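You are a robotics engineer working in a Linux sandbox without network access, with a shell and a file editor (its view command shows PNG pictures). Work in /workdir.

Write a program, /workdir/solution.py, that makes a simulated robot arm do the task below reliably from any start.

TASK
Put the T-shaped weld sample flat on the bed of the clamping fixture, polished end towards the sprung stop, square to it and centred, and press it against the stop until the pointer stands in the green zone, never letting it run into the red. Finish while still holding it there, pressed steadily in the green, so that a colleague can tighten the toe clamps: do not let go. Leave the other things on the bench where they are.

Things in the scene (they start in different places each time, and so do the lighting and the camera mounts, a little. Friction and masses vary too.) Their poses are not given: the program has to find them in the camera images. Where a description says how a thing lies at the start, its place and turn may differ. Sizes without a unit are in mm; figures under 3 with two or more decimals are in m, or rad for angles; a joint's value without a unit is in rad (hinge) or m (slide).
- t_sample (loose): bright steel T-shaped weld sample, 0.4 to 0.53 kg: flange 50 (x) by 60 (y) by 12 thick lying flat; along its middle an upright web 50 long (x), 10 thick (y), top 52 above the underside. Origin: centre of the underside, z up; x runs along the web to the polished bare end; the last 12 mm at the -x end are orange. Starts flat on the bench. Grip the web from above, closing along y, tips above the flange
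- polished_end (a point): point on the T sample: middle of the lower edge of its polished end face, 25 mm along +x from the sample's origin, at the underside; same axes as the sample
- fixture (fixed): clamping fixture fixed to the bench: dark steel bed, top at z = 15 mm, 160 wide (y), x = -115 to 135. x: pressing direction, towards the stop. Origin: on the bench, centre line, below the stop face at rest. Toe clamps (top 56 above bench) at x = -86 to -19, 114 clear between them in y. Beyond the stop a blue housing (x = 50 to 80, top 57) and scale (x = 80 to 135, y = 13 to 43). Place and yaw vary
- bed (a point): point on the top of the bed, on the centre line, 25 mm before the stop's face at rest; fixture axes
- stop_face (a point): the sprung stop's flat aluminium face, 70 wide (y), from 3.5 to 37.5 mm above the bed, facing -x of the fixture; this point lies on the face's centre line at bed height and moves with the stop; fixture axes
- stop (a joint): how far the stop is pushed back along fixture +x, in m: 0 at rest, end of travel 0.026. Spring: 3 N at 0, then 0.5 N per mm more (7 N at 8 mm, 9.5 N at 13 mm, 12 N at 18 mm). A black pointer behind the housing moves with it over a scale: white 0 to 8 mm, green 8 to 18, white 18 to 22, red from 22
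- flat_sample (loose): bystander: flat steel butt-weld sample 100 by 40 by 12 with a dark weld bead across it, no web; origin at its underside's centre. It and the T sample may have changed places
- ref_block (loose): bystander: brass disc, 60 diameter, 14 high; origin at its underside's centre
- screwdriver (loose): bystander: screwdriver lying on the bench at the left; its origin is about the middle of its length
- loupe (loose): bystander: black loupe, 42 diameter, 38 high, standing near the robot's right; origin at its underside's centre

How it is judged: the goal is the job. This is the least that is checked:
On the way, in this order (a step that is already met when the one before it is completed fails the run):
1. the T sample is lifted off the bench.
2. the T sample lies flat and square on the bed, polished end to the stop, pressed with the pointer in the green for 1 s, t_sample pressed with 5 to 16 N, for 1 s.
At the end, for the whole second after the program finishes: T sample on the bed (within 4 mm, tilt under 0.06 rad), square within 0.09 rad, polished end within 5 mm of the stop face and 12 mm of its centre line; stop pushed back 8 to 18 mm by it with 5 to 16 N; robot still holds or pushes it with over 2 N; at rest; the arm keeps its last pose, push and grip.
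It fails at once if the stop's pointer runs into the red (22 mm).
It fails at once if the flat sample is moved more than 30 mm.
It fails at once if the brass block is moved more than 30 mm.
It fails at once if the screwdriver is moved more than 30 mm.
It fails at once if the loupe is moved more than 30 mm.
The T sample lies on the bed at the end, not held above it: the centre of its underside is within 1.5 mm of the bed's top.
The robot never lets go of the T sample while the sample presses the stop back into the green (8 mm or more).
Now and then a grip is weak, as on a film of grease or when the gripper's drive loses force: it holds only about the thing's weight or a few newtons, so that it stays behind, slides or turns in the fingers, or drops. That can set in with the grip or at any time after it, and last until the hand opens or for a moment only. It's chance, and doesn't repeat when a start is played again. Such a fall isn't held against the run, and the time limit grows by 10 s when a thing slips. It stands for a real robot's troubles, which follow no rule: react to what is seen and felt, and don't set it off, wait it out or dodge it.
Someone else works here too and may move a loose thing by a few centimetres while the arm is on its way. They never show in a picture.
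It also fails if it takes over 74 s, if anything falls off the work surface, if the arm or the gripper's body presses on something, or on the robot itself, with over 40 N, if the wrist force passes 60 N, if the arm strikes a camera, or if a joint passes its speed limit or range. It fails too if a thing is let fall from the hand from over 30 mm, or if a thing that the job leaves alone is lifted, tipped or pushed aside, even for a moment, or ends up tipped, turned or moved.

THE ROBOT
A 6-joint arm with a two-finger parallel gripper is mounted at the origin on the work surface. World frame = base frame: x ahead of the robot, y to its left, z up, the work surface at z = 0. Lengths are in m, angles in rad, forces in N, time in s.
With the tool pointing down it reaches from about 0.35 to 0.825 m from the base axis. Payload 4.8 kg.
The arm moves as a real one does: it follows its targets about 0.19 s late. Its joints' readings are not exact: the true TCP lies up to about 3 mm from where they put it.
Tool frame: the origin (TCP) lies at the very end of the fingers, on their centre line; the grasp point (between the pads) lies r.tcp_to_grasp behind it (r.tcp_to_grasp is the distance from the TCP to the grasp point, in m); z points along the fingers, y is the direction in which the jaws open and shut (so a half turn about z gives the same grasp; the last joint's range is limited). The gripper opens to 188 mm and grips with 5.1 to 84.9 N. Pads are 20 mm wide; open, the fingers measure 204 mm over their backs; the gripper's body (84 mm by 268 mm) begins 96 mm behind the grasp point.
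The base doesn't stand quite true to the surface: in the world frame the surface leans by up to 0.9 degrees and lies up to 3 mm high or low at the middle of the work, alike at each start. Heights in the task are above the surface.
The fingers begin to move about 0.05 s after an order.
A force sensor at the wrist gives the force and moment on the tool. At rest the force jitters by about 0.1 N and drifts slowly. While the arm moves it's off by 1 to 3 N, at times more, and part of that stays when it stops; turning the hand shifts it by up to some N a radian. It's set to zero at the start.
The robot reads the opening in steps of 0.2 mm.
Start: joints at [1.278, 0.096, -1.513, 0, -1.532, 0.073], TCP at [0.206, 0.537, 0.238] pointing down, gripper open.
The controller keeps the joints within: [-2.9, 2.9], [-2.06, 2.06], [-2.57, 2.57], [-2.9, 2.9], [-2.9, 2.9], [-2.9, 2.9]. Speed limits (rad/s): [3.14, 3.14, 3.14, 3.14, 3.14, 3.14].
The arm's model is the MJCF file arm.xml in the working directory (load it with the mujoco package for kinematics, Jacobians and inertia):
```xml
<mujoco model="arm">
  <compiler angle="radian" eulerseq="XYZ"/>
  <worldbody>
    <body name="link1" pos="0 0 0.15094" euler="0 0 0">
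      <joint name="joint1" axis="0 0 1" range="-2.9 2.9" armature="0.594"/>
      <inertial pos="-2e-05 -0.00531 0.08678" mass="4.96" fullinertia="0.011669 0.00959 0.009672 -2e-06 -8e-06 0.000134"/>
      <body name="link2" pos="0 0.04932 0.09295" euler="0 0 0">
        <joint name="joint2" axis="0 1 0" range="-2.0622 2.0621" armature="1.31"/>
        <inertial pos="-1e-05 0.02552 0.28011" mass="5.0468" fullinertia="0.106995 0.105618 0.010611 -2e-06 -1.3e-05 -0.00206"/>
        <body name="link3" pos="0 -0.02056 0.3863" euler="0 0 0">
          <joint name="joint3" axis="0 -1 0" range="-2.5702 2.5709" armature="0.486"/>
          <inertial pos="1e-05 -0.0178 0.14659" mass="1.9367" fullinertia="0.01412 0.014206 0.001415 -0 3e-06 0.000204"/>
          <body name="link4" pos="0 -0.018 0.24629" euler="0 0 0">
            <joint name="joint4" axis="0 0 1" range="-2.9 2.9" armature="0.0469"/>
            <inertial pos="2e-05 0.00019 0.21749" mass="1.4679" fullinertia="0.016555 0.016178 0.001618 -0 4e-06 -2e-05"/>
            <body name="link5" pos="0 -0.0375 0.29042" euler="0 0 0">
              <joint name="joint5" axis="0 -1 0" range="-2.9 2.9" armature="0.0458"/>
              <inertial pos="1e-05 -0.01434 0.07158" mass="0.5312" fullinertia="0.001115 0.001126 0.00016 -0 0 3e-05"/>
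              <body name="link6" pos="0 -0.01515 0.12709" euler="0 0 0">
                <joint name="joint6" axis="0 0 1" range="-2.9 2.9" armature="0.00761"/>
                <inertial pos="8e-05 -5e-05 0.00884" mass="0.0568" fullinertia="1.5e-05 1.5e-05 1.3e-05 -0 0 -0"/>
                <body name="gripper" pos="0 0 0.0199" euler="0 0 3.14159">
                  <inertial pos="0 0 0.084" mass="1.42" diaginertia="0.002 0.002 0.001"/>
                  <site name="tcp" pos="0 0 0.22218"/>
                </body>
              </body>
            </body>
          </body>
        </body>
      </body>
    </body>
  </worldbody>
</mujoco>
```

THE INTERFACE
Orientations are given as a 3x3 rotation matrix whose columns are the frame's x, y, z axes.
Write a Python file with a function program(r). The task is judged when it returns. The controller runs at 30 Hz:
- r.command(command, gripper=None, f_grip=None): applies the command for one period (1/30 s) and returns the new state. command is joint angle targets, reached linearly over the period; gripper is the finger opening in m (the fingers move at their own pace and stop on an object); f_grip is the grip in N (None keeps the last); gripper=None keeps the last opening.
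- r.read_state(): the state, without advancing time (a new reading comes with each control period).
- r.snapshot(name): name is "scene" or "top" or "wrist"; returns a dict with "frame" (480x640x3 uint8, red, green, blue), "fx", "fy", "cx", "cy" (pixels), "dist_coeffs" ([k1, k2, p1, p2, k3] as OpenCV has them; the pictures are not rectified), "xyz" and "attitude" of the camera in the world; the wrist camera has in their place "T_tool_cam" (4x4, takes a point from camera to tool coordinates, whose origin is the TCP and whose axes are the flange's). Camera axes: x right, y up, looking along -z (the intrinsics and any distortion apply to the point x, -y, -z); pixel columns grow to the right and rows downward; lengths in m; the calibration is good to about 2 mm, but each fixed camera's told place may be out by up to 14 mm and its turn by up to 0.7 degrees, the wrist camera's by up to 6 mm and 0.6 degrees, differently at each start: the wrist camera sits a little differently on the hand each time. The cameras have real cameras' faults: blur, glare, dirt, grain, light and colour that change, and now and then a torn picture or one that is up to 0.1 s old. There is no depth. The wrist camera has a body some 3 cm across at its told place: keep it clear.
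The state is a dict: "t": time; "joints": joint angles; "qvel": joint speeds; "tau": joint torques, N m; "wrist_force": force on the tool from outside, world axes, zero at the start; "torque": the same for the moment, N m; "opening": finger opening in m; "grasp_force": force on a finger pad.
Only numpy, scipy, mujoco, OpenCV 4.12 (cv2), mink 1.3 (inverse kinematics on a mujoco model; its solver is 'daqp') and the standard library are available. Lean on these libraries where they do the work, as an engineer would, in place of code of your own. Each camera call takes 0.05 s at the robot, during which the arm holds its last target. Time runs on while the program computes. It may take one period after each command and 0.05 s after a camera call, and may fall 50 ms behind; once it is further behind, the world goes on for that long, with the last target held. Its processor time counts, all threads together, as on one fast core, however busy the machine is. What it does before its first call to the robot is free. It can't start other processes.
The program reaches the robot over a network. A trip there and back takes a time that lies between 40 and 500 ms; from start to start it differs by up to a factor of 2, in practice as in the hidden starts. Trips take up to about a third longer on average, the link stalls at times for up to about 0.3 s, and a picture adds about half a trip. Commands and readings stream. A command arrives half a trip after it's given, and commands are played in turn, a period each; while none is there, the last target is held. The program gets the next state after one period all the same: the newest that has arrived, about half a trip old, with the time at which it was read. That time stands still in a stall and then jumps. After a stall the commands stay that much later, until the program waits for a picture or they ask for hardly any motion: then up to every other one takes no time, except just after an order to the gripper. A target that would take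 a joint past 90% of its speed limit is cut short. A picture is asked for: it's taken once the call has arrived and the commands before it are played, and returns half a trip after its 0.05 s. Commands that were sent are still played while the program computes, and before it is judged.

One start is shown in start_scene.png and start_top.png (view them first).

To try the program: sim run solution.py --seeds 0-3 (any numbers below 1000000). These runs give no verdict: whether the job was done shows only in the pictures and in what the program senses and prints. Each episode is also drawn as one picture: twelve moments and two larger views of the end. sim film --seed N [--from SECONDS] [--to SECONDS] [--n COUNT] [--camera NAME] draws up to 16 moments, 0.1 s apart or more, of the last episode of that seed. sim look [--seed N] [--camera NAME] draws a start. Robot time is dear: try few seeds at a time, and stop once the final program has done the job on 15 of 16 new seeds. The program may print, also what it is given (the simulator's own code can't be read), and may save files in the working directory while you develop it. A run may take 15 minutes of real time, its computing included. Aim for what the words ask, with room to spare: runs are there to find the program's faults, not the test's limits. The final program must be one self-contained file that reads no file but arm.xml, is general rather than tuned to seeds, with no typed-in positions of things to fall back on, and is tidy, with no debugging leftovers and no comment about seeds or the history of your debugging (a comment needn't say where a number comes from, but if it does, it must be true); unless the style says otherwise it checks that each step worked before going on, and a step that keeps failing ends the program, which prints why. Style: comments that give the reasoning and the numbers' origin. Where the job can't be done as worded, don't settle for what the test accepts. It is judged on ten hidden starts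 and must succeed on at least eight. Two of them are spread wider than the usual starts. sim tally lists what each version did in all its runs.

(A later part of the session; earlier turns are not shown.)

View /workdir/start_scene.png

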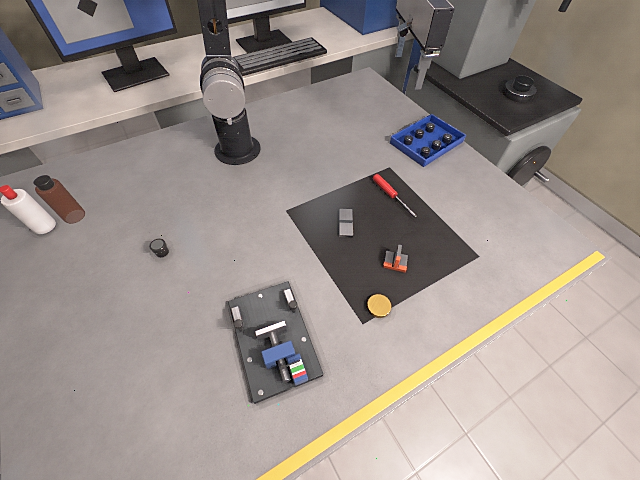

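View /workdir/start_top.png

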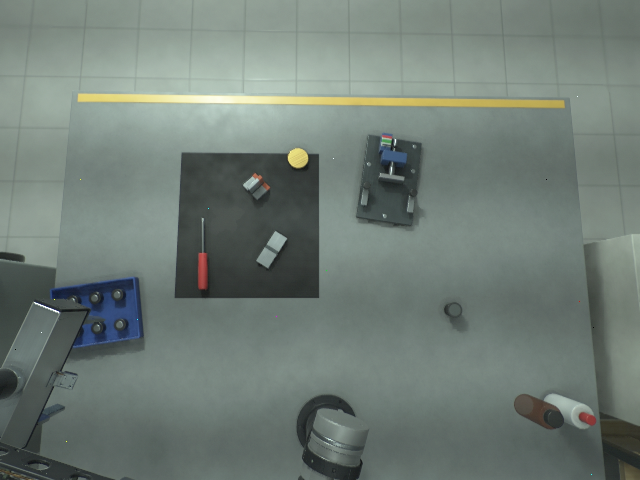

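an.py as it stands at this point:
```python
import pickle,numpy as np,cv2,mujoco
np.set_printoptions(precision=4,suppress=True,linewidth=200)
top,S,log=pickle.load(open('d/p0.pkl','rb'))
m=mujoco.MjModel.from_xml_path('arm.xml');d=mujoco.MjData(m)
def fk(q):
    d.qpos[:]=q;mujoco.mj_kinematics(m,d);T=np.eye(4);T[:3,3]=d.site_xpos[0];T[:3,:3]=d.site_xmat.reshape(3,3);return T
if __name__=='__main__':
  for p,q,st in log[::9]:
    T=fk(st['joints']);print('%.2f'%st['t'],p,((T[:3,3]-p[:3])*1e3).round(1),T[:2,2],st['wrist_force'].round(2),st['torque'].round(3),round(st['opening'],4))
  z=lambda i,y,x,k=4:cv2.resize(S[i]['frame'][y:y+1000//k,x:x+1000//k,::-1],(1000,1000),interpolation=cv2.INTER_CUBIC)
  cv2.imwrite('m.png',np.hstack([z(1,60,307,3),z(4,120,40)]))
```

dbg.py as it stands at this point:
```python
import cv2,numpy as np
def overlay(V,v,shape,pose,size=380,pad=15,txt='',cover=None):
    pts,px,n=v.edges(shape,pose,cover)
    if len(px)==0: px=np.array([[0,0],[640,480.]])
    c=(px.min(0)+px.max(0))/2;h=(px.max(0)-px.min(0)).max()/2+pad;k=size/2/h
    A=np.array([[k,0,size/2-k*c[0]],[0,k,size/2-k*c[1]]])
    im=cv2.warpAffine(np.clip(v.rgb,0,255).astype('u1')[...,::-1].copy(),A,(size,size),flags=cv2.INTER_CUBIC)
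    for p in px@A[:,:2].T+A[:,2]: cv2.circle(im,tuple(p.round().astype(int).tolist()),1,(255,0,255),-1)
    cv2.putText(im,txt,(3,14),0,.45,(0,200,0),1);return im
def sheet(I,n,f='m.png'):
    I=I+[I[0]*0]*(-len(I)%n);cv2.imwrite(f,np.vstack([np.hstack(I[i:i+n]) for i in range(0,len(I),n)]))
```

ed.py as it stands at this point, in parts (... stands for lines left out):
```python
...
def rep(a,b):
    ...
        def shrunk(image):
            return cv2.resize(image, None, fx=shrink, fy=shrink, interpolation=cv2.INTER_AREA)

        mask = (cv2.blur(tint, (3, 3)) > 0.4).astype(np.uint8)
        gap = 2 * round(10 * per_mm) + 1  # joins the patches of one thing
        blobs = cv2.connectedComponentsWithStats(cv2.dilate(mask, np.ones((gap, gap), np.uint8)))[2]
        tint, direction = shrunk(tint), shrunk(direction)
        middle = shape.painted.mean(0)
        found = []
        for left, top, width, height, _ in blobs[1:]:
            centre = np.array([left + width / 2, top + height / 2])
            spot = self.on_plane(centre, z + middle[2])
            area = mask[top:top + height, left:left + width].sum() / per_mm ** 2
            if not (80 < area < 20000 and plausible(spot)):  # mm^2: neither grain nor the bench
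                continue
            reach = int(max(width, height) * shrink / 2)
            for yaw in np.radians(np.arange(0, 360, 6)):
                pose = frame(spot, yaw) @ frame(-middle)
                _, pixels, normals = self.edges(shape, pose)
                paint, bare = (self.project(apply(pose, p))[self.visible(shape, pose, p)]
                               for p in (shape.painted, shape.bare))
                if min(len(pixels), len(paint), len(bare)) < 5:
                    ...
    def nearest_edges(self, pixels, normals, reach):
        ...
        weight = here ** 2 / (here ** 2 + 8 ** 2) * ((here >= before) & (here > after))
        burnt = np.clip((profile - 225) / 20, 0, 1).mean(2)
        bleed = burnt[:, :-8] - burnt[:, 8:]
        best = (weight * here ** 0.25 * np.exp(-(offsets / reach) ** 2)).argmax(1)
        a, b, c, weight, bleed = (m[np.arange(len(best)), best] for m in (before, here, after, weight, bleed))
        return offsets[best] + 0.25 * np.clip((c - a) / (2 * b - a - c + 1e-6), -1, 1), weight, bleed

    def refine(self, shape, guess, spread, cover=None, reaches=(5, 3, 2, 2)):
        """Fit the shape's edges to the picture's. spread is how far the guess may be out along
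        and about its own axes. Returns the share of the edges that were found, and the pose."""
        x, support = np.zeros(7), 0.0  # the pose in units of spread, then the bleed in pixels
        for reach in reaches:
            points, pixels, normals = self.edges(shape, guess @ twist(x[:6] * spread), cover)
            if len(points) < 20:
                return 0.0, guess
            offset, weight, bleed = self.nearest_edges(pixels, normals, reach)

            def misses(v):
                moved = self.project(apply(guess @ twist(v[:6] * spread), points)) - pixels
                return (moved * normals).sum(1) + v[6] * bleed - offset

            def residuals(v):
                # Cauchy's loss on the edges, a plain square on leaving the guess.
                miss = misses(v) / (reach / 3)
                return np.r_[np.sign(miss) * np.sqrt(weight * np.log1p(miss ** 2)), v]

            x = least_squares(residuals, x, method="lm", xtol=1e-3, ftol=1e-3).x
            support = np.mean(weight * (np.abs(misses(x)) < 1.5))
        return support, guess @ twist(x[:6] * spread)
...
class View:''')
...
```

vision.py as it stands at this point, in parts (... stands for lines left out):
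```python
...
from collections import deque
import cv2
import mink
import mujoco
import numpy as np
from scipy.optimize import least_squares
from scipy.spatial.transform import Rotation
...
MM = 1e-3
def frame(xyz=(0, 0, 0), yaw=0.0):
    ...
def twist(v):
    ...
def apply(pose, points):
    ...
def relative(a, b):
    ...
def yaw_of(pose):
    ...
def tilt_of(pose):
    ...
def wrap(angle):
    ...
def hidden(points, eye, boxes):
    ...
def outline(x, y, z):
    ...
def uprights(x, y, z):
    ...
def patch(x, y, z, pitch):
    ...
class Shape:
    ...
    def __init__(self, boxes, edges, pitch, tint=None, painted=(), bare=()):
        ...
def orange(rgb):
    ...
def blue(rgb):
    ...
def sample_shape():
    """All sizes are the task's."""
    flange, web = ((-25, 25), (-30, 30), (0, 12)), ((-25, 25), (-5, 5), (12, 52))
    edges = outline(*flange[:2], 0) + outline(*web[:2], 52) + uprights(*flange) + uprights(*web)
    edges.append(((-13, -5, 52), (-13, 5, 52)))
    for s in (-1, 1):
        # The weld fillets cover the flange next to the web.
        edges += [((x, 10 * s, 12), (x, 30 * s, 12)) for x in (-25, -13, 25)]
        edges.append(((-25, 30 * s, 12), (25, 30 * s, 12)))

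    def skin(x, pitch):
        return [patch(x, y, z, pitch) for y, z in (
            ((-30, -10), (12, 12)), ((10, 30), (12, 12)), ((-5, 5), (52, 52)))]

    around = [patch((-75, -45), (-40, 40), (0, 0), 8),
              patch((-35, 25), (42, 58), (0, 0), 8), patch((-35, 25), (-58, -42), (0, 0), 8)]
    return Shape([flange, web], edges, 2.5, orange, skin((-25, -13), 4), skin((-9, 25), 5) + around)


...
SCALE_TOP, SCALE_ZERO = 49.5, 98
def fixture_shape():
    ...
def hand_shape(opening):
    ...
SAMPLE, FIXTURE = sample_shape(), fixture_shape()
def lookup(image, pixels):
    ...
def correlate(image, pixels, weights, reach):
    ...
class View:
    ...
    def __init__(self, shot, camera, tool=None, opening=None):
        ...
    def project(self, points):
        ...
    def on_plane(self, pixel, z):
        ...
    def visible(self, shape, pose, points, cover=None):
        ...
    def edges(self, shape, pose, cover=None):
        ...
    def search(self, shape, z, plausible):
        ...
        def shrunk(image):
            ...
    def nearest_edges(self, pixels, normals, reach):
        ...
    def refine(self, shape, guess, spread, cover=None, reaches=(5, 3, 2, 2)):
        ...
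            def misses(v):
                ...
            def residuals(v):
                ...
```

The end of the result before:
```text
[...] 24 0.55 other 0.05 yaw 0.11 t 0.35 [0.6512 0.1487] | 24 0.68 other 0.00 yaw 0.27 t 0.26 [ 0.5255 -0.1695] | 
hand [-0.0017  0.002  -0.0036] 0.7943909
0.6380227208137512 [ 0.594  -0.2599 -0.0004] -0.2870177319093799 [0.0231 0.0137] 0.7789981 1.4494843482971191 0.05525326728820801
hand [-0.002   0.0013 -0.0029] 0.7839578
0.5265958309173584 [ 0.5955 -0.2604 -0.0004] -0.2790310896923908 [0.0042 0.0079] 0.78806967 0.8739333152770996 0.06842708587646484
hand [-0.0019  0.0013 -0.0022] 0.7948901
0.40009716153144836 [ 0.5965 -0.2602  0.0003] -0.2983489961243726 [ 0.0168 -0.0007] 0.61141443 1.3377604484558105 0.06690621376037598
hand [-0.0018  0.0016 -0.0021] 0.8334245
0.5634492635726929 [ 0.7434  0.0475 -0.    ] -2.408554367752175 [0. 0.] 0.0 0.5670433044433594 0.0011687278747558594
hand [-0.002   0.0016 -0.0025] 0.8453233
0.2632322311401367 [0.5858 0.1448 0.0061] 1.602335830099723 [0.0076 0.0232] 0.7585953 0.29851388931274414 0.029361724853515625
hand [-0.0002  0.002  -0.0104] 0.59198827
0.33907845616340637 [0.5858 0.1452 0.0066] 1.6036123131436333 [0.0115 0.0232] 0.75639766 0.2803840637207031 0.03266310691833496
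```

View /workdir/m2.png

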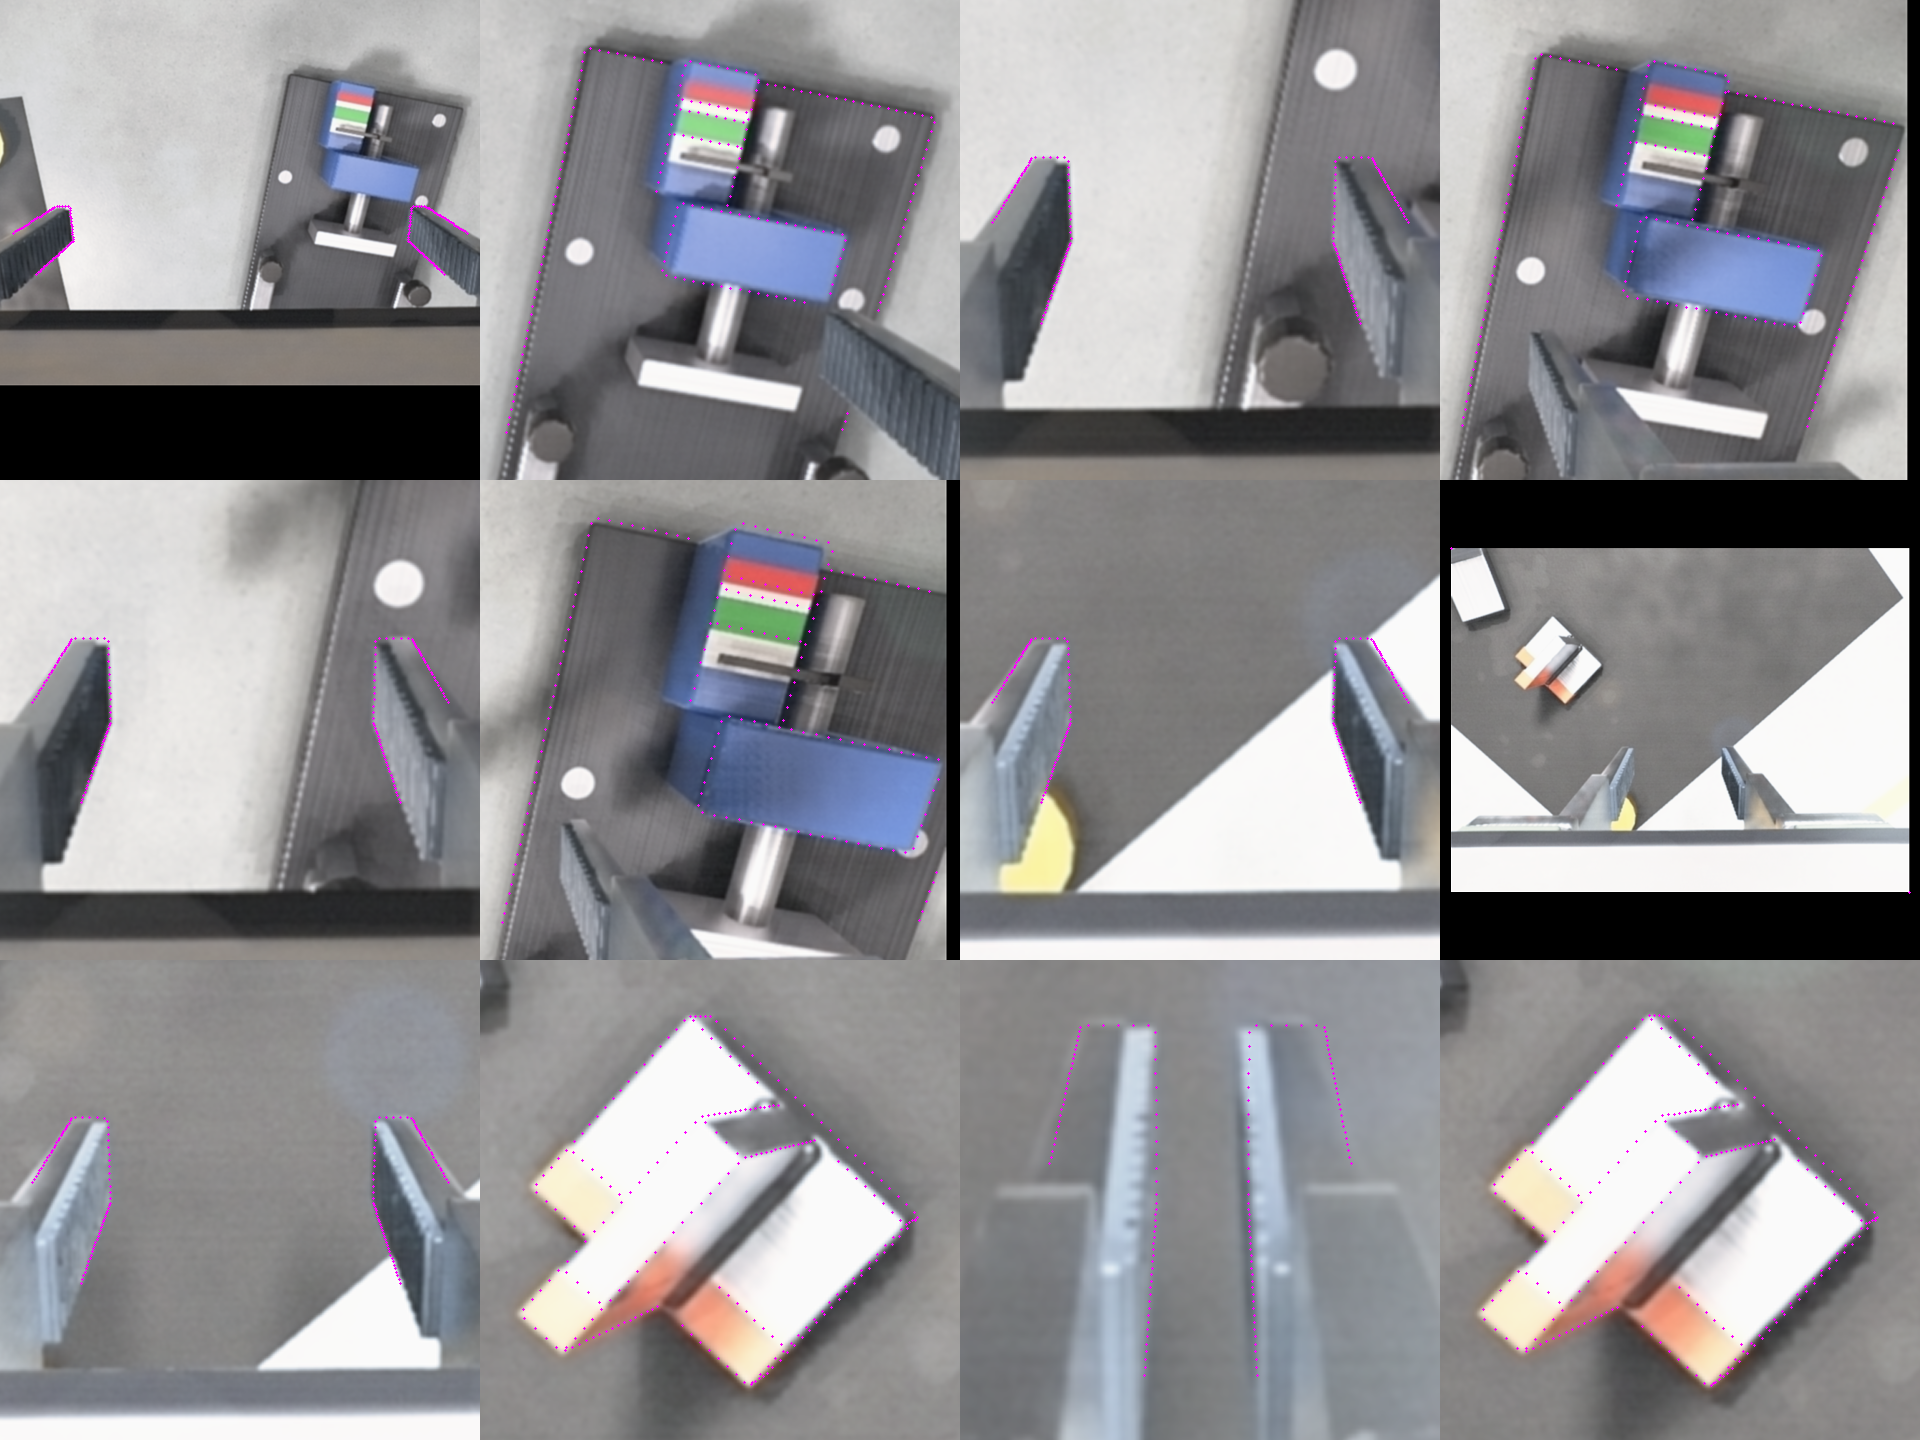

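```bash
cd /workdir; cat > ed.py <<'E'
s=open('vision.py').read()
def rep(a,b):
    global s
    assert s.count(a)==1,a; s=s.replace(a,b)
rep("if min(len(pixels), len(paint), len(bare)) < 5:","if len(pixels) < 0.3 * len(shape.points) or min(len(paint), len(bare)) < 10:")
rep("edges = outline(*flange[:2], 0) + outline","# The lower edges are left out: they are lost in the sample's own shadow.\n    edges = outline")
rep("reaches=(5, 3, 2, 2)","reaches=(7, 5, 3, 2)")
open('vision.py','w').write(s)
E
python ed.py
cat > control.py <<'E'

    def best_fit(self, shape, guesses, spread, cover=None):
        return max((self.refine(shape, g, spread, cover) for g in guesses), key=lambda fit: fit[0])

    def pointer(self, fixture):
        """How far the stop is pushed back, by the pointer; None if it can't be made out."""
        travel = np.arange(-5, 29, 0.25)
        # The pointer is 2 mm wide and rides 4 mm above the scale (measured in pictures).
        points = np.array([[(SCALE_ZERO + x, y, SCALE_TOP + 4) for y in range(17, 36, 2)] for x in travel])
        pixels = self.project(apply(fixture, points.reshape(-1, 3) * MM)).reshape(len(travel), -1, 2)
        # Every zone of the scale is bright in at least one colour; the pointer is in none.
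        light = np.median(lookup(self.rgb, pixels).max(2), axis=1)
        if light.min() > 0.8 * np.percentile(light, 25):
            return None
        darkness = np.maximum(np.percentile(light, 12) - light, 0)
        darkness *= np.abs(travel - travel[light.argmin()]) < 2
        return np.average(travel, weights=darkness + 1e-9) * MM


# ---------------------------------------------------------------- the arm

PERIOD = 1 / 30
FLIP = np.diag([1.0, -1, -1, 1])  # from an upright frame to the tool's, which points down
BENCH = twist([0, 0, 0, 0, 0, 0])
LAST_JOINT = 2.72  # of its 2.9 rad, which leaves room for corrections


class Setback(Exception):
    """A step went wrong in a way that a fresh grip may mend."""


class Failure(Exception):
    """The job can't go on."""


class Arm:
    """Moves the tool, always pointing down, to targets (x, y, z, yaw) in the bench's frame."""

    def __init__(self, r):
        model = mujoco.MjModel.from_xml_path("arm.xml")
        self.solver, self.reader = mink.Configuration(model), mink.Configuration(model)
        self.task = mink.FrameTask("tcp", "site", position_cost=1.0, orientation_cost=0.5)
        self.limits = [mink.ConfigurationLimit(model)]
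        self.r = r
        self.state = r.read_state()
        self.solver.update(self.state["joints"])
        self.target = self.measured()
        self.forces = deque([self.state["wrist_force"]], maxlen=30)
        self.mount_error = np.eye(4)

    def tool(self):
        self.reader.update(self.state["joints"])
        return relative(BENCH, self.reader.get_transform_frame_to_world("tcp", "site").as_matrix())

    def hand(self):
        """The tool's frame turned upright, so that its axes are a held sample's."""
        return self.tool() @ FLIP

    def measured(self):
        tool = self.tool()
        return np.r_[tool[:3, 3], yaw_of(tool)]

    def force(self, readings=3):
        return np.mean(list(self.forces)[-readings:], axis=0)

    @staticmethod
    def heading(xy):
        """The tool's yaw at xy with the last joint at 0. The arm's plane lies 42 mm to the
        side of its base axis (arm.xml)."""
        return np.arctan2(xy[1], xy[0]) + np.arcsin(0.042 / np.hypot(xy[0], xy[1]))

    def can_face(self, pose, margin=0.0):
        return abs(wrap(yaw_of(pose) - self.heading(pose[:2, 3]))) < LAST_JOINT - margin

    def aim(self, pose):
        """The target for an upright hand pose, its yaw unwrapped into the last joint's range."""
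        heading = self.heading(pose[:2, 3])
        return np.r_[pose[:3, 3], heading + np.clip(wrap(yaw_of(pose) - heading), -2.85, 2.85)]

    def step(self, target, **gripper):
        self.target = np.array(target, float)
        self.task.set_target(mink.SE3.from_matrix(BENCH @ frame(target[:3], target[3]) @ FLIP))
        for _ in range(3):
            change = mink.solve_ik(self.solver, [self.task], 1.0, "daqp", 1e-5, limits=self.limits)
            self.solver.integrate_inplace(change, 1.0)
        self.state = self.r.command(self.solver.q, **gripper)

    def hold(self, seconds):
        for _ in range(round(seconds / PERIOD)):
            self.step(self.target)

    def move(self, goal, speed=0.3, until=None):
        """A smooth straight move at a mean speed; True if until() cut it short. The peak is
        1.57 times the mean, so the turn peaks at 2 rad/s, well under the joints' 3.14."""
        start, way = self.target, goal - self.target
        distance, turn = np.linalg.norm(way[:3]), abs(way[3])
        seconds = max(distance / speed, 2.2 * distance ** 0.5, turn / 1.3, 0.9 * turn ** 0.5, 0.1)
        for u in np.linspace(0, np.pi, int(seconds / PERIOD) + 2)[1:]:
            self.step(start + way * (1 - np.cos(u)) / 2)
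            if until and until():
                return True
        return False

    def at_height(self, z):
        return np.r_[self.target[:2], z, self.target[3]]

    def settle(self):
        """Wait until the readings show the arm at its target, for 1.5 s at most."""
        for _ in range(45):
            self.step(self.target)
            error = self.measured() - self.target
            if (np.linalg.norm(error[:3]) < 1.0 * MM and abs(wrap(error[3])) < 0.005
                    and np.abs(self.state["qvel"]).max() < 0.012):
                break

    def jaws(self, opening, grip):
        """Order the fingers and wait until they have stopped. The first 0.5 s cover the delays."""
        self.step(self.target, gripper=opening, f_grip=grip)
        first, recent = self.state["opening"], deque(maxlen=5)
        for _ in range(60):
            read_at = self.state["t"]
            self.step(self.target)
            now = self.state["opening"]
            if self.state["t"] > read_at:  # a stalled link repeats its last reading
                recent.append(now)
            stopped = len(recent) == 5 and np.ptp(recent) < 0.5 * MM and abs(now - first) > 2 * MM
            if stopped or abs(now - opening) < MM:
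                break

    def look(self, name="wrist"):
        shot = self.r.snapshot(name)
        self.state = self.r.read_state()
        if name == "wrist":
            tool = self.tool()
            return View(shot, tool @ self.mount_error @ shot["T_tool_cam"], tool, self.state["opening"])
        camera = frame(shot["xyz"])
        camera[:3, :3] = shot["attitude"]
        return View(shot, relative(BENCH, camera))

    def calibrate_camera(self):
        """The wrist camera's told place may be 6 mm out, but it sees the fingers, whose place is
        exact. Its small turn is taken up as a shift, which is right at the fingertips."""
        shot = self.r.snapshot("wrist")
        view, fingers = View(shot, shot["T_tool_cam"]), hand_shape(self.state["opening"])
        guesses = [frame((x * MM, y * MM, 0)) for x in (-4, 0, 4) for y in (-4, 0, 4)]
        support, seen = view.best_fit(fingers, guesses, np.array([5 * MM] * 3 + [0] * 3))
        worked = support > 0.6 and np.linalg.norm(seen[:3, 3]) < 12 * MM
        if worked:
            self.mount_error = np.linalg.inv(seen)
        return worked


# ---------------------------------------------------------------- the job

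BED_TOP = 15 * MM
HALF_LENGTH = 25 * MM    # from the sample's origin to its polished end
TIP_HEIGHT = 24 * MM     # fingertips above the underside: 12 of flange, 5 of weld, 7 to spare
LOOK_HEIGHT = 85 * MM    # fingertips above the underside, clear of the 52 mm web
CARRY_HEIGHT = 76 * MM   # of the underside: 20 above the toe clamps, and no further to fall
OPENING = 46 * MM        # 18 mm each side of the web; the fingers' backs hardly pass the flange
GRIP = 60.0              # N; the sample weighs 5 N and the stop pushes with 10 N
GAP = 8 * MM             # from the polished end to the stop when the sample is set down
DEPTH = 13 * MM          # the middle of the green
BED_FORCE = 3.5          # N; above the sensor's drift, yet it adds little friction
GOOD_FIT = 0.45          # the share of a shape's edges that must be found
ATTEMPTS = 5

# How far a guess may be out: x, y, z, roll, pitch, yaw.
STANDING = np.array([5 * MM, 5 * MM, 2 * MM, 0.004, 0.004, 0.1])
IN_HAND = np.array([5 * MM, 2 * MM, 2 * MM, 0.004, 0.03, 0.02])


class Job:
    def __init__(self, r):
        self.arm = Arm(r)
        self.fixture = None
        self.sample = None    # its pose when it was last seen or felt
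        self.in_hand = None   # its pose in the hand's frame; None with the hand open
        self.resting = True   # whether it stands on the bench or the bed

    def say(self, text):
        print(f"{self.arm.state['t']:5.1f} s  {text}")

    # ---- finding things

    def survey(self, shape, heights=(0.0,)):
        """A rough pose from the fixed cameras. Wrong matches score up to about 0.15, right ones
        0.4 and more unless there is glare, so a score between asks for the other camera."""
        def in_reach(spot):
            return spot[0] > 0.2 and 0.3 < np.hypot(*spot[:2]) < 0.92

        best = (0.0, None)
        for name in ("top", "scene", "top", "scene"):
            view = self.arm.look(name)
            for z in heights:
                best = max([best] + view.search(shape, z, in_reach)[:1], key=lambda item: item[0])
            if best[0] > (0.35 if name == "top" else 0.2):
                break
        if best[0] < 0.1:
            raise Failure(f"the fixed cameras show no {'upright sample' if shape is SAMPLE else 'fixture'}")
        return best[1]

    def close_look(self, shape, near, z):
        """A thing's exact pose from the wrist camera; None if it isn't seen near there."""
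        for _ in range(2):  # a picture may be torn
            view = self.arm.look()
            rough = view.search(shape, z, lambda spot: np.linalg.norm(spot[:2] - near[:2, 3]) < 0.17)
            guesses = [pose for score, pose in rough[:3] if score > 0.08]
            if guesses:
                support, pose = view.best_fit(shape, guesses, STANDING)
                if support > GOOD_FIT:
                    return pose
        return None

    def find_fixture(self):
        arm = self.arm
        calibrated = arm.calibrate_camera()
        rough = self.survey(FIXTURE)
        for viewpoint in ((-0.02, 0, 0.13), (-0.05, 0.04, 0.15)):  # the second, in case of glare
            arm.move(arm.aim(rough @ frame(viewpoint)))
            arm.settle()
            calibrated = calibrated or arm.calibrate_camera()
            self.fixture = self.close_look(FIXTURE, rough, 0.0)
            if self.fixture is not None:
                return
        raise Failure("the wrist camera can't make out the fixture")

    def on_bed(self, pose):
        x, y = relative(self.fixture, pose)[:2, 3] / MM
        return -115 < x < 135 and abs(y) < 80

    def ground(self, pose):
        return BED_TOP if self.on_bed(pose) else 0.0

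    def over(self, sample, height, backwards):
        """The target with the fingertips that high above the underside of the standing sample."""
        pose = frame((*sample[:2, 3], self.ground(sample) + height), yaw_of(sample) + np.pi * backwards)
        return self.arm.aim(pose)

    def line_up(self):
        """Bring the open hand over the sample, looking again after each move, since someone may
        shift it. Returns whether the last joint's range makes the hand face backwards."""
        arm = self.arm
        backwards = not arm.can_face(self.sample)
        for _ in range(6):
            goal = self.over(self.sample, LOOK_HEIGHT, backwards)
            if arm.target[2] < goal[2]:
                arm.move(arm.at_height(goal[2]))
            arm.move(goal)
            arm.settle()
            seen = self.close_look(SAMPLE, self.sample, self.ground(self.sample))
            if seen is None:
                self.say("the sample isn't under the hand: asking the fixed cameras")
                arm.move(arm.at_height(self.park[2]))
                arm.move(self.park)
                arm.settle()
                seen = self.survey(SAMPLE, (0.0, BED_TOP))
            self.sample = seen
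            if not arm.can_face(seen @ frame(yaw=np.pi * backwards), margin=-0.1):
                backwards = not backwards
            error = self.over(seen, LOOK_HEIGHT, backwards) - arm.target
            if np.linalg.norm(error[:3]) < 25 * MM and abs(error[3]) < 0.2:
                return backwards
        raise Failure("the hand can't be lined up with the sample")

    # ---- holding the sample

    def grasp(self):
        """Grip the middle of the web. Returns whether the hand faces backwards."""
        arm = self.arm
        backwards = self.line_up()
        arm.move(self.over(self.sample, 64 * MM, backwards))
        free = arm.force()[2]

        def bumped():
            return arm.force(2)[2] - free > 6

        if arm.move(self.over(self.sample, TIP_HEIGHT, backwards), 0.04, bumped):
            raise Setback("the fingers met something on the way down")
        arm.settle()
        if bumped():
            raise Setback("the fingers met something on the way down")
        arm.jaws(0.0, GRIP)
        if abs(arm.state["opening"] - 10 * MM) > 2.5 * MM:
            raise Setback(f"the jaws closed to {arm.state['opening'] / MM:.1f} mm, not on the 10 mm web")
        self.in_hand = relative(arm.hand(), self.sample)
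        self.in_hand, _ = self.see_in_hand(6 * MM, 0.06)
        return backwards

    def dropped(self):
        return self.arm.state["opening"] < 6 * MM

    def see_in_hand(self, shift=3 * MM, turn=0.035):
        """The sample's pose in the hand, and the picture. Raises Setback if it has moved."""
        for _ in range(2):  # a picture may be torn
            view = self.arm.look()
            if self.dropped():
                raise Setback("the sample slipped out of the fingers")
            hand = self.arm.hand()
            guesses = [hand @ self.in_hand @ frame((x * MM, 0, z * MM))
                       for x, z in ((0, 0), (-3, 0), (3, 0), (-7, 0), (0, -6), (0, -12))]
            support, pose = view.best_fit(SAMPLE, guesses, IN_HAND)
            change = relative(hand @ self.in_hand, pose)
            # One camera judges distance about half as well as it does sideways.
            moved = np.linalg.norm(change[:3, 3] * [1, 1, 0.5])
            self.say(f"DBG hand {support:.2f} {(change[:3,3]/MM).round(1)} {change[:2,2].round(3)} {(relative(hand,pose)[:3,3]/MM).round(1)} {self.arm.state['grasp_force']:.0f}")
            if support > GOOD_FIT and moved < shift and tilt_of(change) < turn:
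                return relative(hand, pose), view
        raise Setback("the sample isn't where it should be in the fingers")

    def carry_to(self, goal, speed=0.25):
        if self.arm.move(goal, speed, self.dropped):
            raise Setback("the sample slipped out of the fingers")

    def placing(self, in_hand, x, height, yaw=0.0):
        """The target that has the sample on the centre line at x, that high above the bed."""
        sample = self.fixture @ frame((x, 0, BED_TOP + height), yaw)
        sample = frame(sample[:3, 3], yaw_of(sample))
        return self.arm.aim(sample @ np.linalg.inv(frame(in_hand[:3, 3], yaw_of(in_hand))))

    def bring_to_bed(self, x, yaw=0.0):
        """Lift the sample, carry it over and lay it on the bed at x, turned by yaw."""
        arm = self.arm
        lifted = arm.at_height(arm.target[2] + 12 * MM)
        self.resting = False
        self.carry_to(lifted, 0.03)
        goal = self.placing(self.in_hand, x, 9 * MM, yaw)
        local = relative(self.fixture, self.sample)[:2, 3]
        if not (self.on_bed(self.sample) and local[0] < 0 and abs(local[1]) < 15 * MM):
            # It has to go over the clamps. First see, at a harmless height, that it came along.
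            arm.settle()
            self.see_in_hand()
            height = CARRY_HEIGHT + TIP_HEIGHT
            self.carry_to(arm.at_height(height))
            self.carry_to(np.r_[goal[:2], height, goal[3]])
            # Should it have slid down in the fingers, it hangs up to 28 mm lower: look first.
            self.carry_to(goal + [0, 0, 22 * MM, 0])
            arm.settle()
            self.see_in_hand()
        self.carry_to(goal)
        arm.settle()
        in_hand, view = self.see_in_hand()
        support, fixture = view.refine(FIXTURE, self.fixture, STANDING, arm.hand() @ in_hand)
        self.say(f"DBG fix {support:.2f} {(relative(self.fixture,fixture)[:3,3]/MM).round(1)} {fixture[:3,3].round(4)} {fixture[:2,2].round(3)} ptr {view.pointer(fixture)}")
        if support > GOOD_FIT:
            self.fixture = fixture
        arm.hold(0.2)
        free = arm.force(6)
        self.carry_to(self.placing(in_hand, x, 5 * MM, yaw))
        self.touch_down(free, 15 * MM)
        return free

    def touch_down(self, free, travel, speed=4 * MM):
        """Lower the sample until something bears it. free is the force with it in the air."""
        arm = self.arm
        lowest = arm.target[2] - travel
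        while arm.force(2)[2] - free[2] < 2.5:
            if arm.target[2] < lowest or self.dropped():
                raise Setback("the sample met nothing to rest on")
            arm.step(arm.at_height(arm.target[2] - speed * PERIOD))
        # The target has run ahead during the delays: take it back to where the touch was felt.
        arm.step(arm.at_height(arm.measured()[2]))
        self.resting = True
        self.say(f"DBG touch {arm.measured().round(4)}")
        arm.hold(0.4)

    def release(self):
        """Open the hand, with the sample at rest, and rise clear of it."""
        arm = self.arm
        if self.in_hand is not None:
            self.sample = arm.hand() @ self.in_hand
        self.in_hand, self.resting = None, True
        arm.jaws(OPENING, GRIP)

    # ---- pressing

    def slide(self, distance, free, seconds=0.0, speed=8 * MM):
        """Slide the sample towards the stop and stay for some seconds, all the while keeping it
        lightly on the bed. Returns the forces, in N, with which it was pushed back meanwhile."""
        arm = self.arm
        ahead = frame(yaw=yaw_of(self.fixture))[:3, 0]
        count = int(np.ceil(abs(distance) / speed / PERIOD))
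        pushes = []
        for i in range(count + round(seconds / PERIOD)):
            force = arm.force() - free
            pushes.append(-force @ ahead)
            if distance > 0 and pushes[-1] > 18:
                raise Setback("the sample meets more than the spring's force")
            rise = np.clip(0.1 * MM * (force[2] - BED_FORCE), -MM, MM) * PERIOD
            advance = ahead[:2] * distance / count if i < count else (0, 0)
            arm.step(arm.target + [*advance, rise, 0])
        return np.array(pushes)

    def inspect(self):
        """How far the stop is pushed back. Raises Setback unless the sample lies true to it."""
        in_hand, view = self.see_in_hand()
        sample = self.arm.hand() @ in_hand
        support, fixture = view.refine(FIXTURE, self.fixture, STANDING, sample)
        pointer = view.pointer(fixture) if support > GOOD_FIT else None
        end = relative(fixture if support > GOOD_FIT else self.fixture, sample @ frame((HALF_LENGTH, 0, 0)))
        self.say(f"DBG end {support:.2f} {(end[:3,3]/MM).round(1)} yaw {yaw_of(end):.3f} tilt {end[:2,2].round(3)} ptr {pointer}")
        if abs(end[1, 3]) > 6 * MM or abs(yaw_of(end)) > 0.045:  # half of what is allowed
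            raise Setback("the sample isn't square and centred")
        # The polished end is where the stop's face is, so it vouches for the pointer's reading.
        return pointer if pointer is not None and abs(pointer - end[0, 3]) < 3 * MM else end[0, 3]

    def press(self, free):
        to_go = GAP + DEPTH
        for _ in range(4):
            self.slide(to_go, free, 0.8)
            to_go = DEPTH - self.inspect()
            if abs(to_go) > 1.5 * MM:
                continue
            pushes = self.slide(0, free, 1.2)
            bed = (self.arm.force(10) - free)[2]
            depth = self.inspect()
            to_go = DEPTH - depth
            self.say(f"pointer at {depth / MM:.1f} mm, push {pushes.min():.1f} to {pushes.max():.1f} N, {bed:.1f} N on the bed")
            if abs(to_go) < 2.5 * MM and pushes.min() > 6 and pushes.max() < 15 and bed > 1:
                return
        raise Setback("the push doesn't settle in the green")

    # ---- the whole

    def recover(self):
        """Get to an open hand without letting the sample fall or the stop fling it."""
        arm = self.arm
        if self.in_hand is not None and not self.dropped():
            if not self.resting:
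                arm.settle()
                arm.hold(0.2)
                lowest = self.ground(arm.hand()) + TIP_HEIGHT - 4 * MM
                try:
                    self.touch_down(arm.force(6), arm.target[2] - lowest, 8 * MM)
                except Setback:
                    pass  # the hand is as low as it gripped, so the sample has nowhere to fall
            hand = relative(self.fixture, arm.hand())
            back = hand[0, 3] + HALF_LENGTH + GAP
            if self.on_bed(arm.hand()) and back > 2 * MM:
                arm.move(arm.target - [*(self.fixture[:2, 0] * back), -0.5 * MM, 0], 0.02)
                arm.settle()
        self.release()

    def run(self):
        arm = self.arm
        self.park = arm.target
        self.sample = self.survey(SAMPLE)
        self.find_fixture()
        arm.step(arm.target, gripper=OPENING, f_grip=GRIP)
        for _ in range(ATTEMPTS):
            try:
                if self.grasp():
                    # Held backwards, the sample can't be turned to the stop. Lay it crosswise
                    # between the clamps, where nothing else lies, and take it the right way round.
                    self.say("gripped backwards: laying the sample down to change the grip")
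                    side = np.sign(wrap(yaw_of(relative(self.fixture, self.sample))))
                    self.bring_to_bed(-55 * MM, side * np.pi / 2)
                    self.release()
                    continue
                self.say("gripped")
                free = self.bring_to_bed(-HALF_LENGTH - GAP)
                self.say("on the bed")
                self.press(free)
                self.say("done: holding the sample in the green")
                return
            except Setback as setback:
                self.say(f"setback: {setback}")
                self.recover()
        raise Failure(f"no success in {ATTEMPTS} grips")


def program(r):
    job = Job(r)
    try:
        job.run()
    except Failure as failure:
        job.say(f"giving up: {failure}")
E
cat > tail.py <<'E'

_program = program
def program(r):
    import pickle, os
    log, shots, views, fits = [], [], [], []
    class R:
        tcp_to_grasp = r.tcp_to_grasp
        def read_state(s): return r.read_state()
        def command(s, q, **k):
            k = inject(k, r) if 'inject' in globals() else k
            st = r.command(q, **k); log.append((np.array(q), k, st)); return st
        def snapshot(s, n):
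            o = r.snapshot(n); o['name'] = n; o['st'] = r.read_state(); shots.append(o); return o
    vi, bf, rf = View.__init__, View.best_fit, View.refine
    def init(s, *a): vi(s, *a); s.i = len(views); views.append(a)
    def best(s, shape, g, sp, cover=None):
        o = bf(s, shape, g, sp, cover); fits.append((s.i, 'S' if shape is SAMPLE else 'F' if shape is FIXTURE else 'H', g, sp, cover, o)); return o
    View.__init__, View.best_fit = init, best
    try: _program(R())
    finally:
        tag = '%06d' % (int(shots[0]['frame'].sum()) % 1000000)
        pickle.dump((log, views, fits), open(f'd/r{tag}.pkl', 'wb')); print('TAG', tag)
E
cat > go.sh <<'E'
cat vision.py control.py tail.py $2 > dev.py; sim run dev.py --seeds $1 | tee out.txt
awk '/^seed [0-9]+:/{s=$2+0} /TAG/{system("mv d/r"$2".pkl d/s"s".pkl")}' out.txt
E
cat > sh.py <<'E'
import pickle,sys,types,numpy as np
from dbg import *
np.set_printoptions(precision=4,suppress=True,linewidth=200)
V=types.ModuleType('V');exec(open('vision.py').read()+open('control.py').read(),V.__dict__)
def load(s): return pickle.load(open(f'd/s{s}.pkl','rb'))
if __name__=='__main__':
  I=[]
  for s in sys.argv[1:]:
    log,views,fits=load(s)
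    for i,k,g,sp,c,(q,p) in fits:
        v=V.View(*views[i]);st=views[i][0]['st'];sh={'S':V.SAMPLE,'F':V.FIXTURE}.get(k) or V.hand_shape(st['opening'])
        I.append(overlay(V,v,sh,p,380,20,f"{s} t{st['t']:.1f} {q:.2f} z{p[2,3]*1e3:.1f}",c));print(s,k,round(st['t'],1),round(q,2),p[:3,3],p[:2,2],round(V.yaw_of(p),3))
  sheet(I,5)
E
bash go.sh 0; python sh.py 0
```

View /workdir/m.png

```text
seed 0: stopped at 74.00 s: out of time (74.0 s, 4.24 s of it while the program computed)
  peaks (forces smoothed over 0.04 s; joint_speed as a share of its limit): {'wrist_N': 50.01, 'joint_speed': 0.4}
  printed:
     12.8 s  DBG hand 0.88 [ 0.4  0.3 -1.6] [-0.002 -0.002] [  0.4   1.  -24.9] 60
     12.8 s  gripped
     14.5 s  DBG hand 0.88 [-0.9 -0.  -3. ] [-0.     0.001] [ -0.6   1.  -27.9] 60
     18.4 s  DBG hand 0.98 [-1.1 -0.  -1.9] [-0.009 -0.003] [ -0.8   1.  -26.8] 60
     19.7 s  DBG hand 0.94 [-1.4 -0.1 -1.8] [-0.004 -0.002] [ -1.    0.9 -26.7] 60
     19.7 s  DBG fix 0.80 [ 0.4 -0.2  2.1] [ 0.5981 -0.258  -0.0066] [-0.007 -0.011] ptr None
     23.9 s  setback: the sample met nothing to rest on
     33.2 s  DBG hand 0.96 [-1.2  0.3 -1.9] [0.017 0.   ] [ -1.2   0.7 -27.7] 60
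     33.2 s  gripped
     35.1 s  DBG hand 0.96 [ 0.5 -0.  -0.7] [-0.014 -0.001] [ -0.7   0.7 -28.4] 60
     35.1 s  DBG fix 0.81 [ 0.8 -0.2  0. ] [ 0.5988 -0.2584 -0.0065] [-0.009 -0.013] ptr None
     39.4 s  setback: the sample met nothing to rest on
     48.3 s  DBG hand 0.89 [ 0.6  0.2 -2.3] [-0.014 -0.003] [  0.6   0.5 -28.2] 60
     48.3 s  gripped
     50.2 s  DBG hand 0.96 [-0.6  0.2  0.3] [0.013 0.001] [ -0.    0.7 -27.9] 60
     50.2 s  DBG fix 0.83 [-0.2 -0.1  0.3] [ 0.5986 -0.2585 -0.0062] [-0.009 -0.015] ptr None
     54.5 s  setback: the sample met nothing to rest on
     63.4 s  DBG hand 0.90 [-0.8  0.4 -1.4] [ 0.015 -0.001] [ -0.8   0.9 -26.6] 60
     63.4 s  gripped
     65.6 s  DBG hand 0.95 [ 0.4 -0.1 -1.1] [-0.011 -0.001] [ -0.5   0.7 -27.8] 60
     65.6 s  DBG fix 0.80 [ 0. -0. -0.] [ 0.5986 -0.2585 -0.0062] [-0.008 -0.015] ptr None
     69.8 s  setback: the sample met nothing to rest on
    TAG 246579
seed 0 drawn, picture: /workdir/pics/film_3_0.png
1 run
0 H 1.5 0.7 [-0.0016  0.0018 -0.0042] [0. 0.] 0.0
0 F 6.2 0.86 [ 0.5978 -0.2577 -0.0086] [-0.0046 -0.0065] -0.284
0 S 9.6 0.92 [0.5816 0.1461 0.0009] [0.0059 0.0055] 1.599
0 S 12.8 0.88 [ 0.5813  0.1465 -0.0007] [0.0083 0.0032] 1.598
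0 S 14.5 0.88 [0.5804 0.1454 0.0081] [0.0094 0.0035] 1.599
0 S 18.4 0.98 [ 0.5649 -0.2481  0.0354] [-0.0091 -0.0115] -0.284
0 S 19.7 0.94 [ 0.5647 -0.2483  0.0135] [-0.0039 -0.011 ] -0.282
0 S 30.1 0.98 [ 0.5682 -0.2547  0.0133] [ 0.0043 -0.0067] -0.283
0 S 33.2 0.96 [ 0.5672 -0.2542  0.0114] [ 0.021  -0.0114] -0.284
0 S 35.1 0.96 [ 0.5666 -0.2489  0.0165] [ 0.0084 -0.0086] -0.29
0 S 45.3 0.95 [ 0.5672 -0.2547  0.0132] [ 0.0053 -0.0058] -0.323
0 S 48.3 0.89 [ 0.5678 -0.2548  0.0109] [-0.009  -0.0037] -0.317
0 S 50.2 0.96 [ 0.5662 -0.2489  0.0175] [ 0.0044 -0.0069] -0.299
0 S 60.3 0.97 [ 0.5668 -0.255   0.0138] [ 0.0036 -0.0051] -0.32
0 S 63.4 0.9 [ 0.5661 -0.2543  0.0124] [ 0.0175 -0.0109] -0.33
0 S 65.6 0.95 [ 0.567  -0.2495  0.0167] [ 0.0069 -0.009 ] -0.28
```

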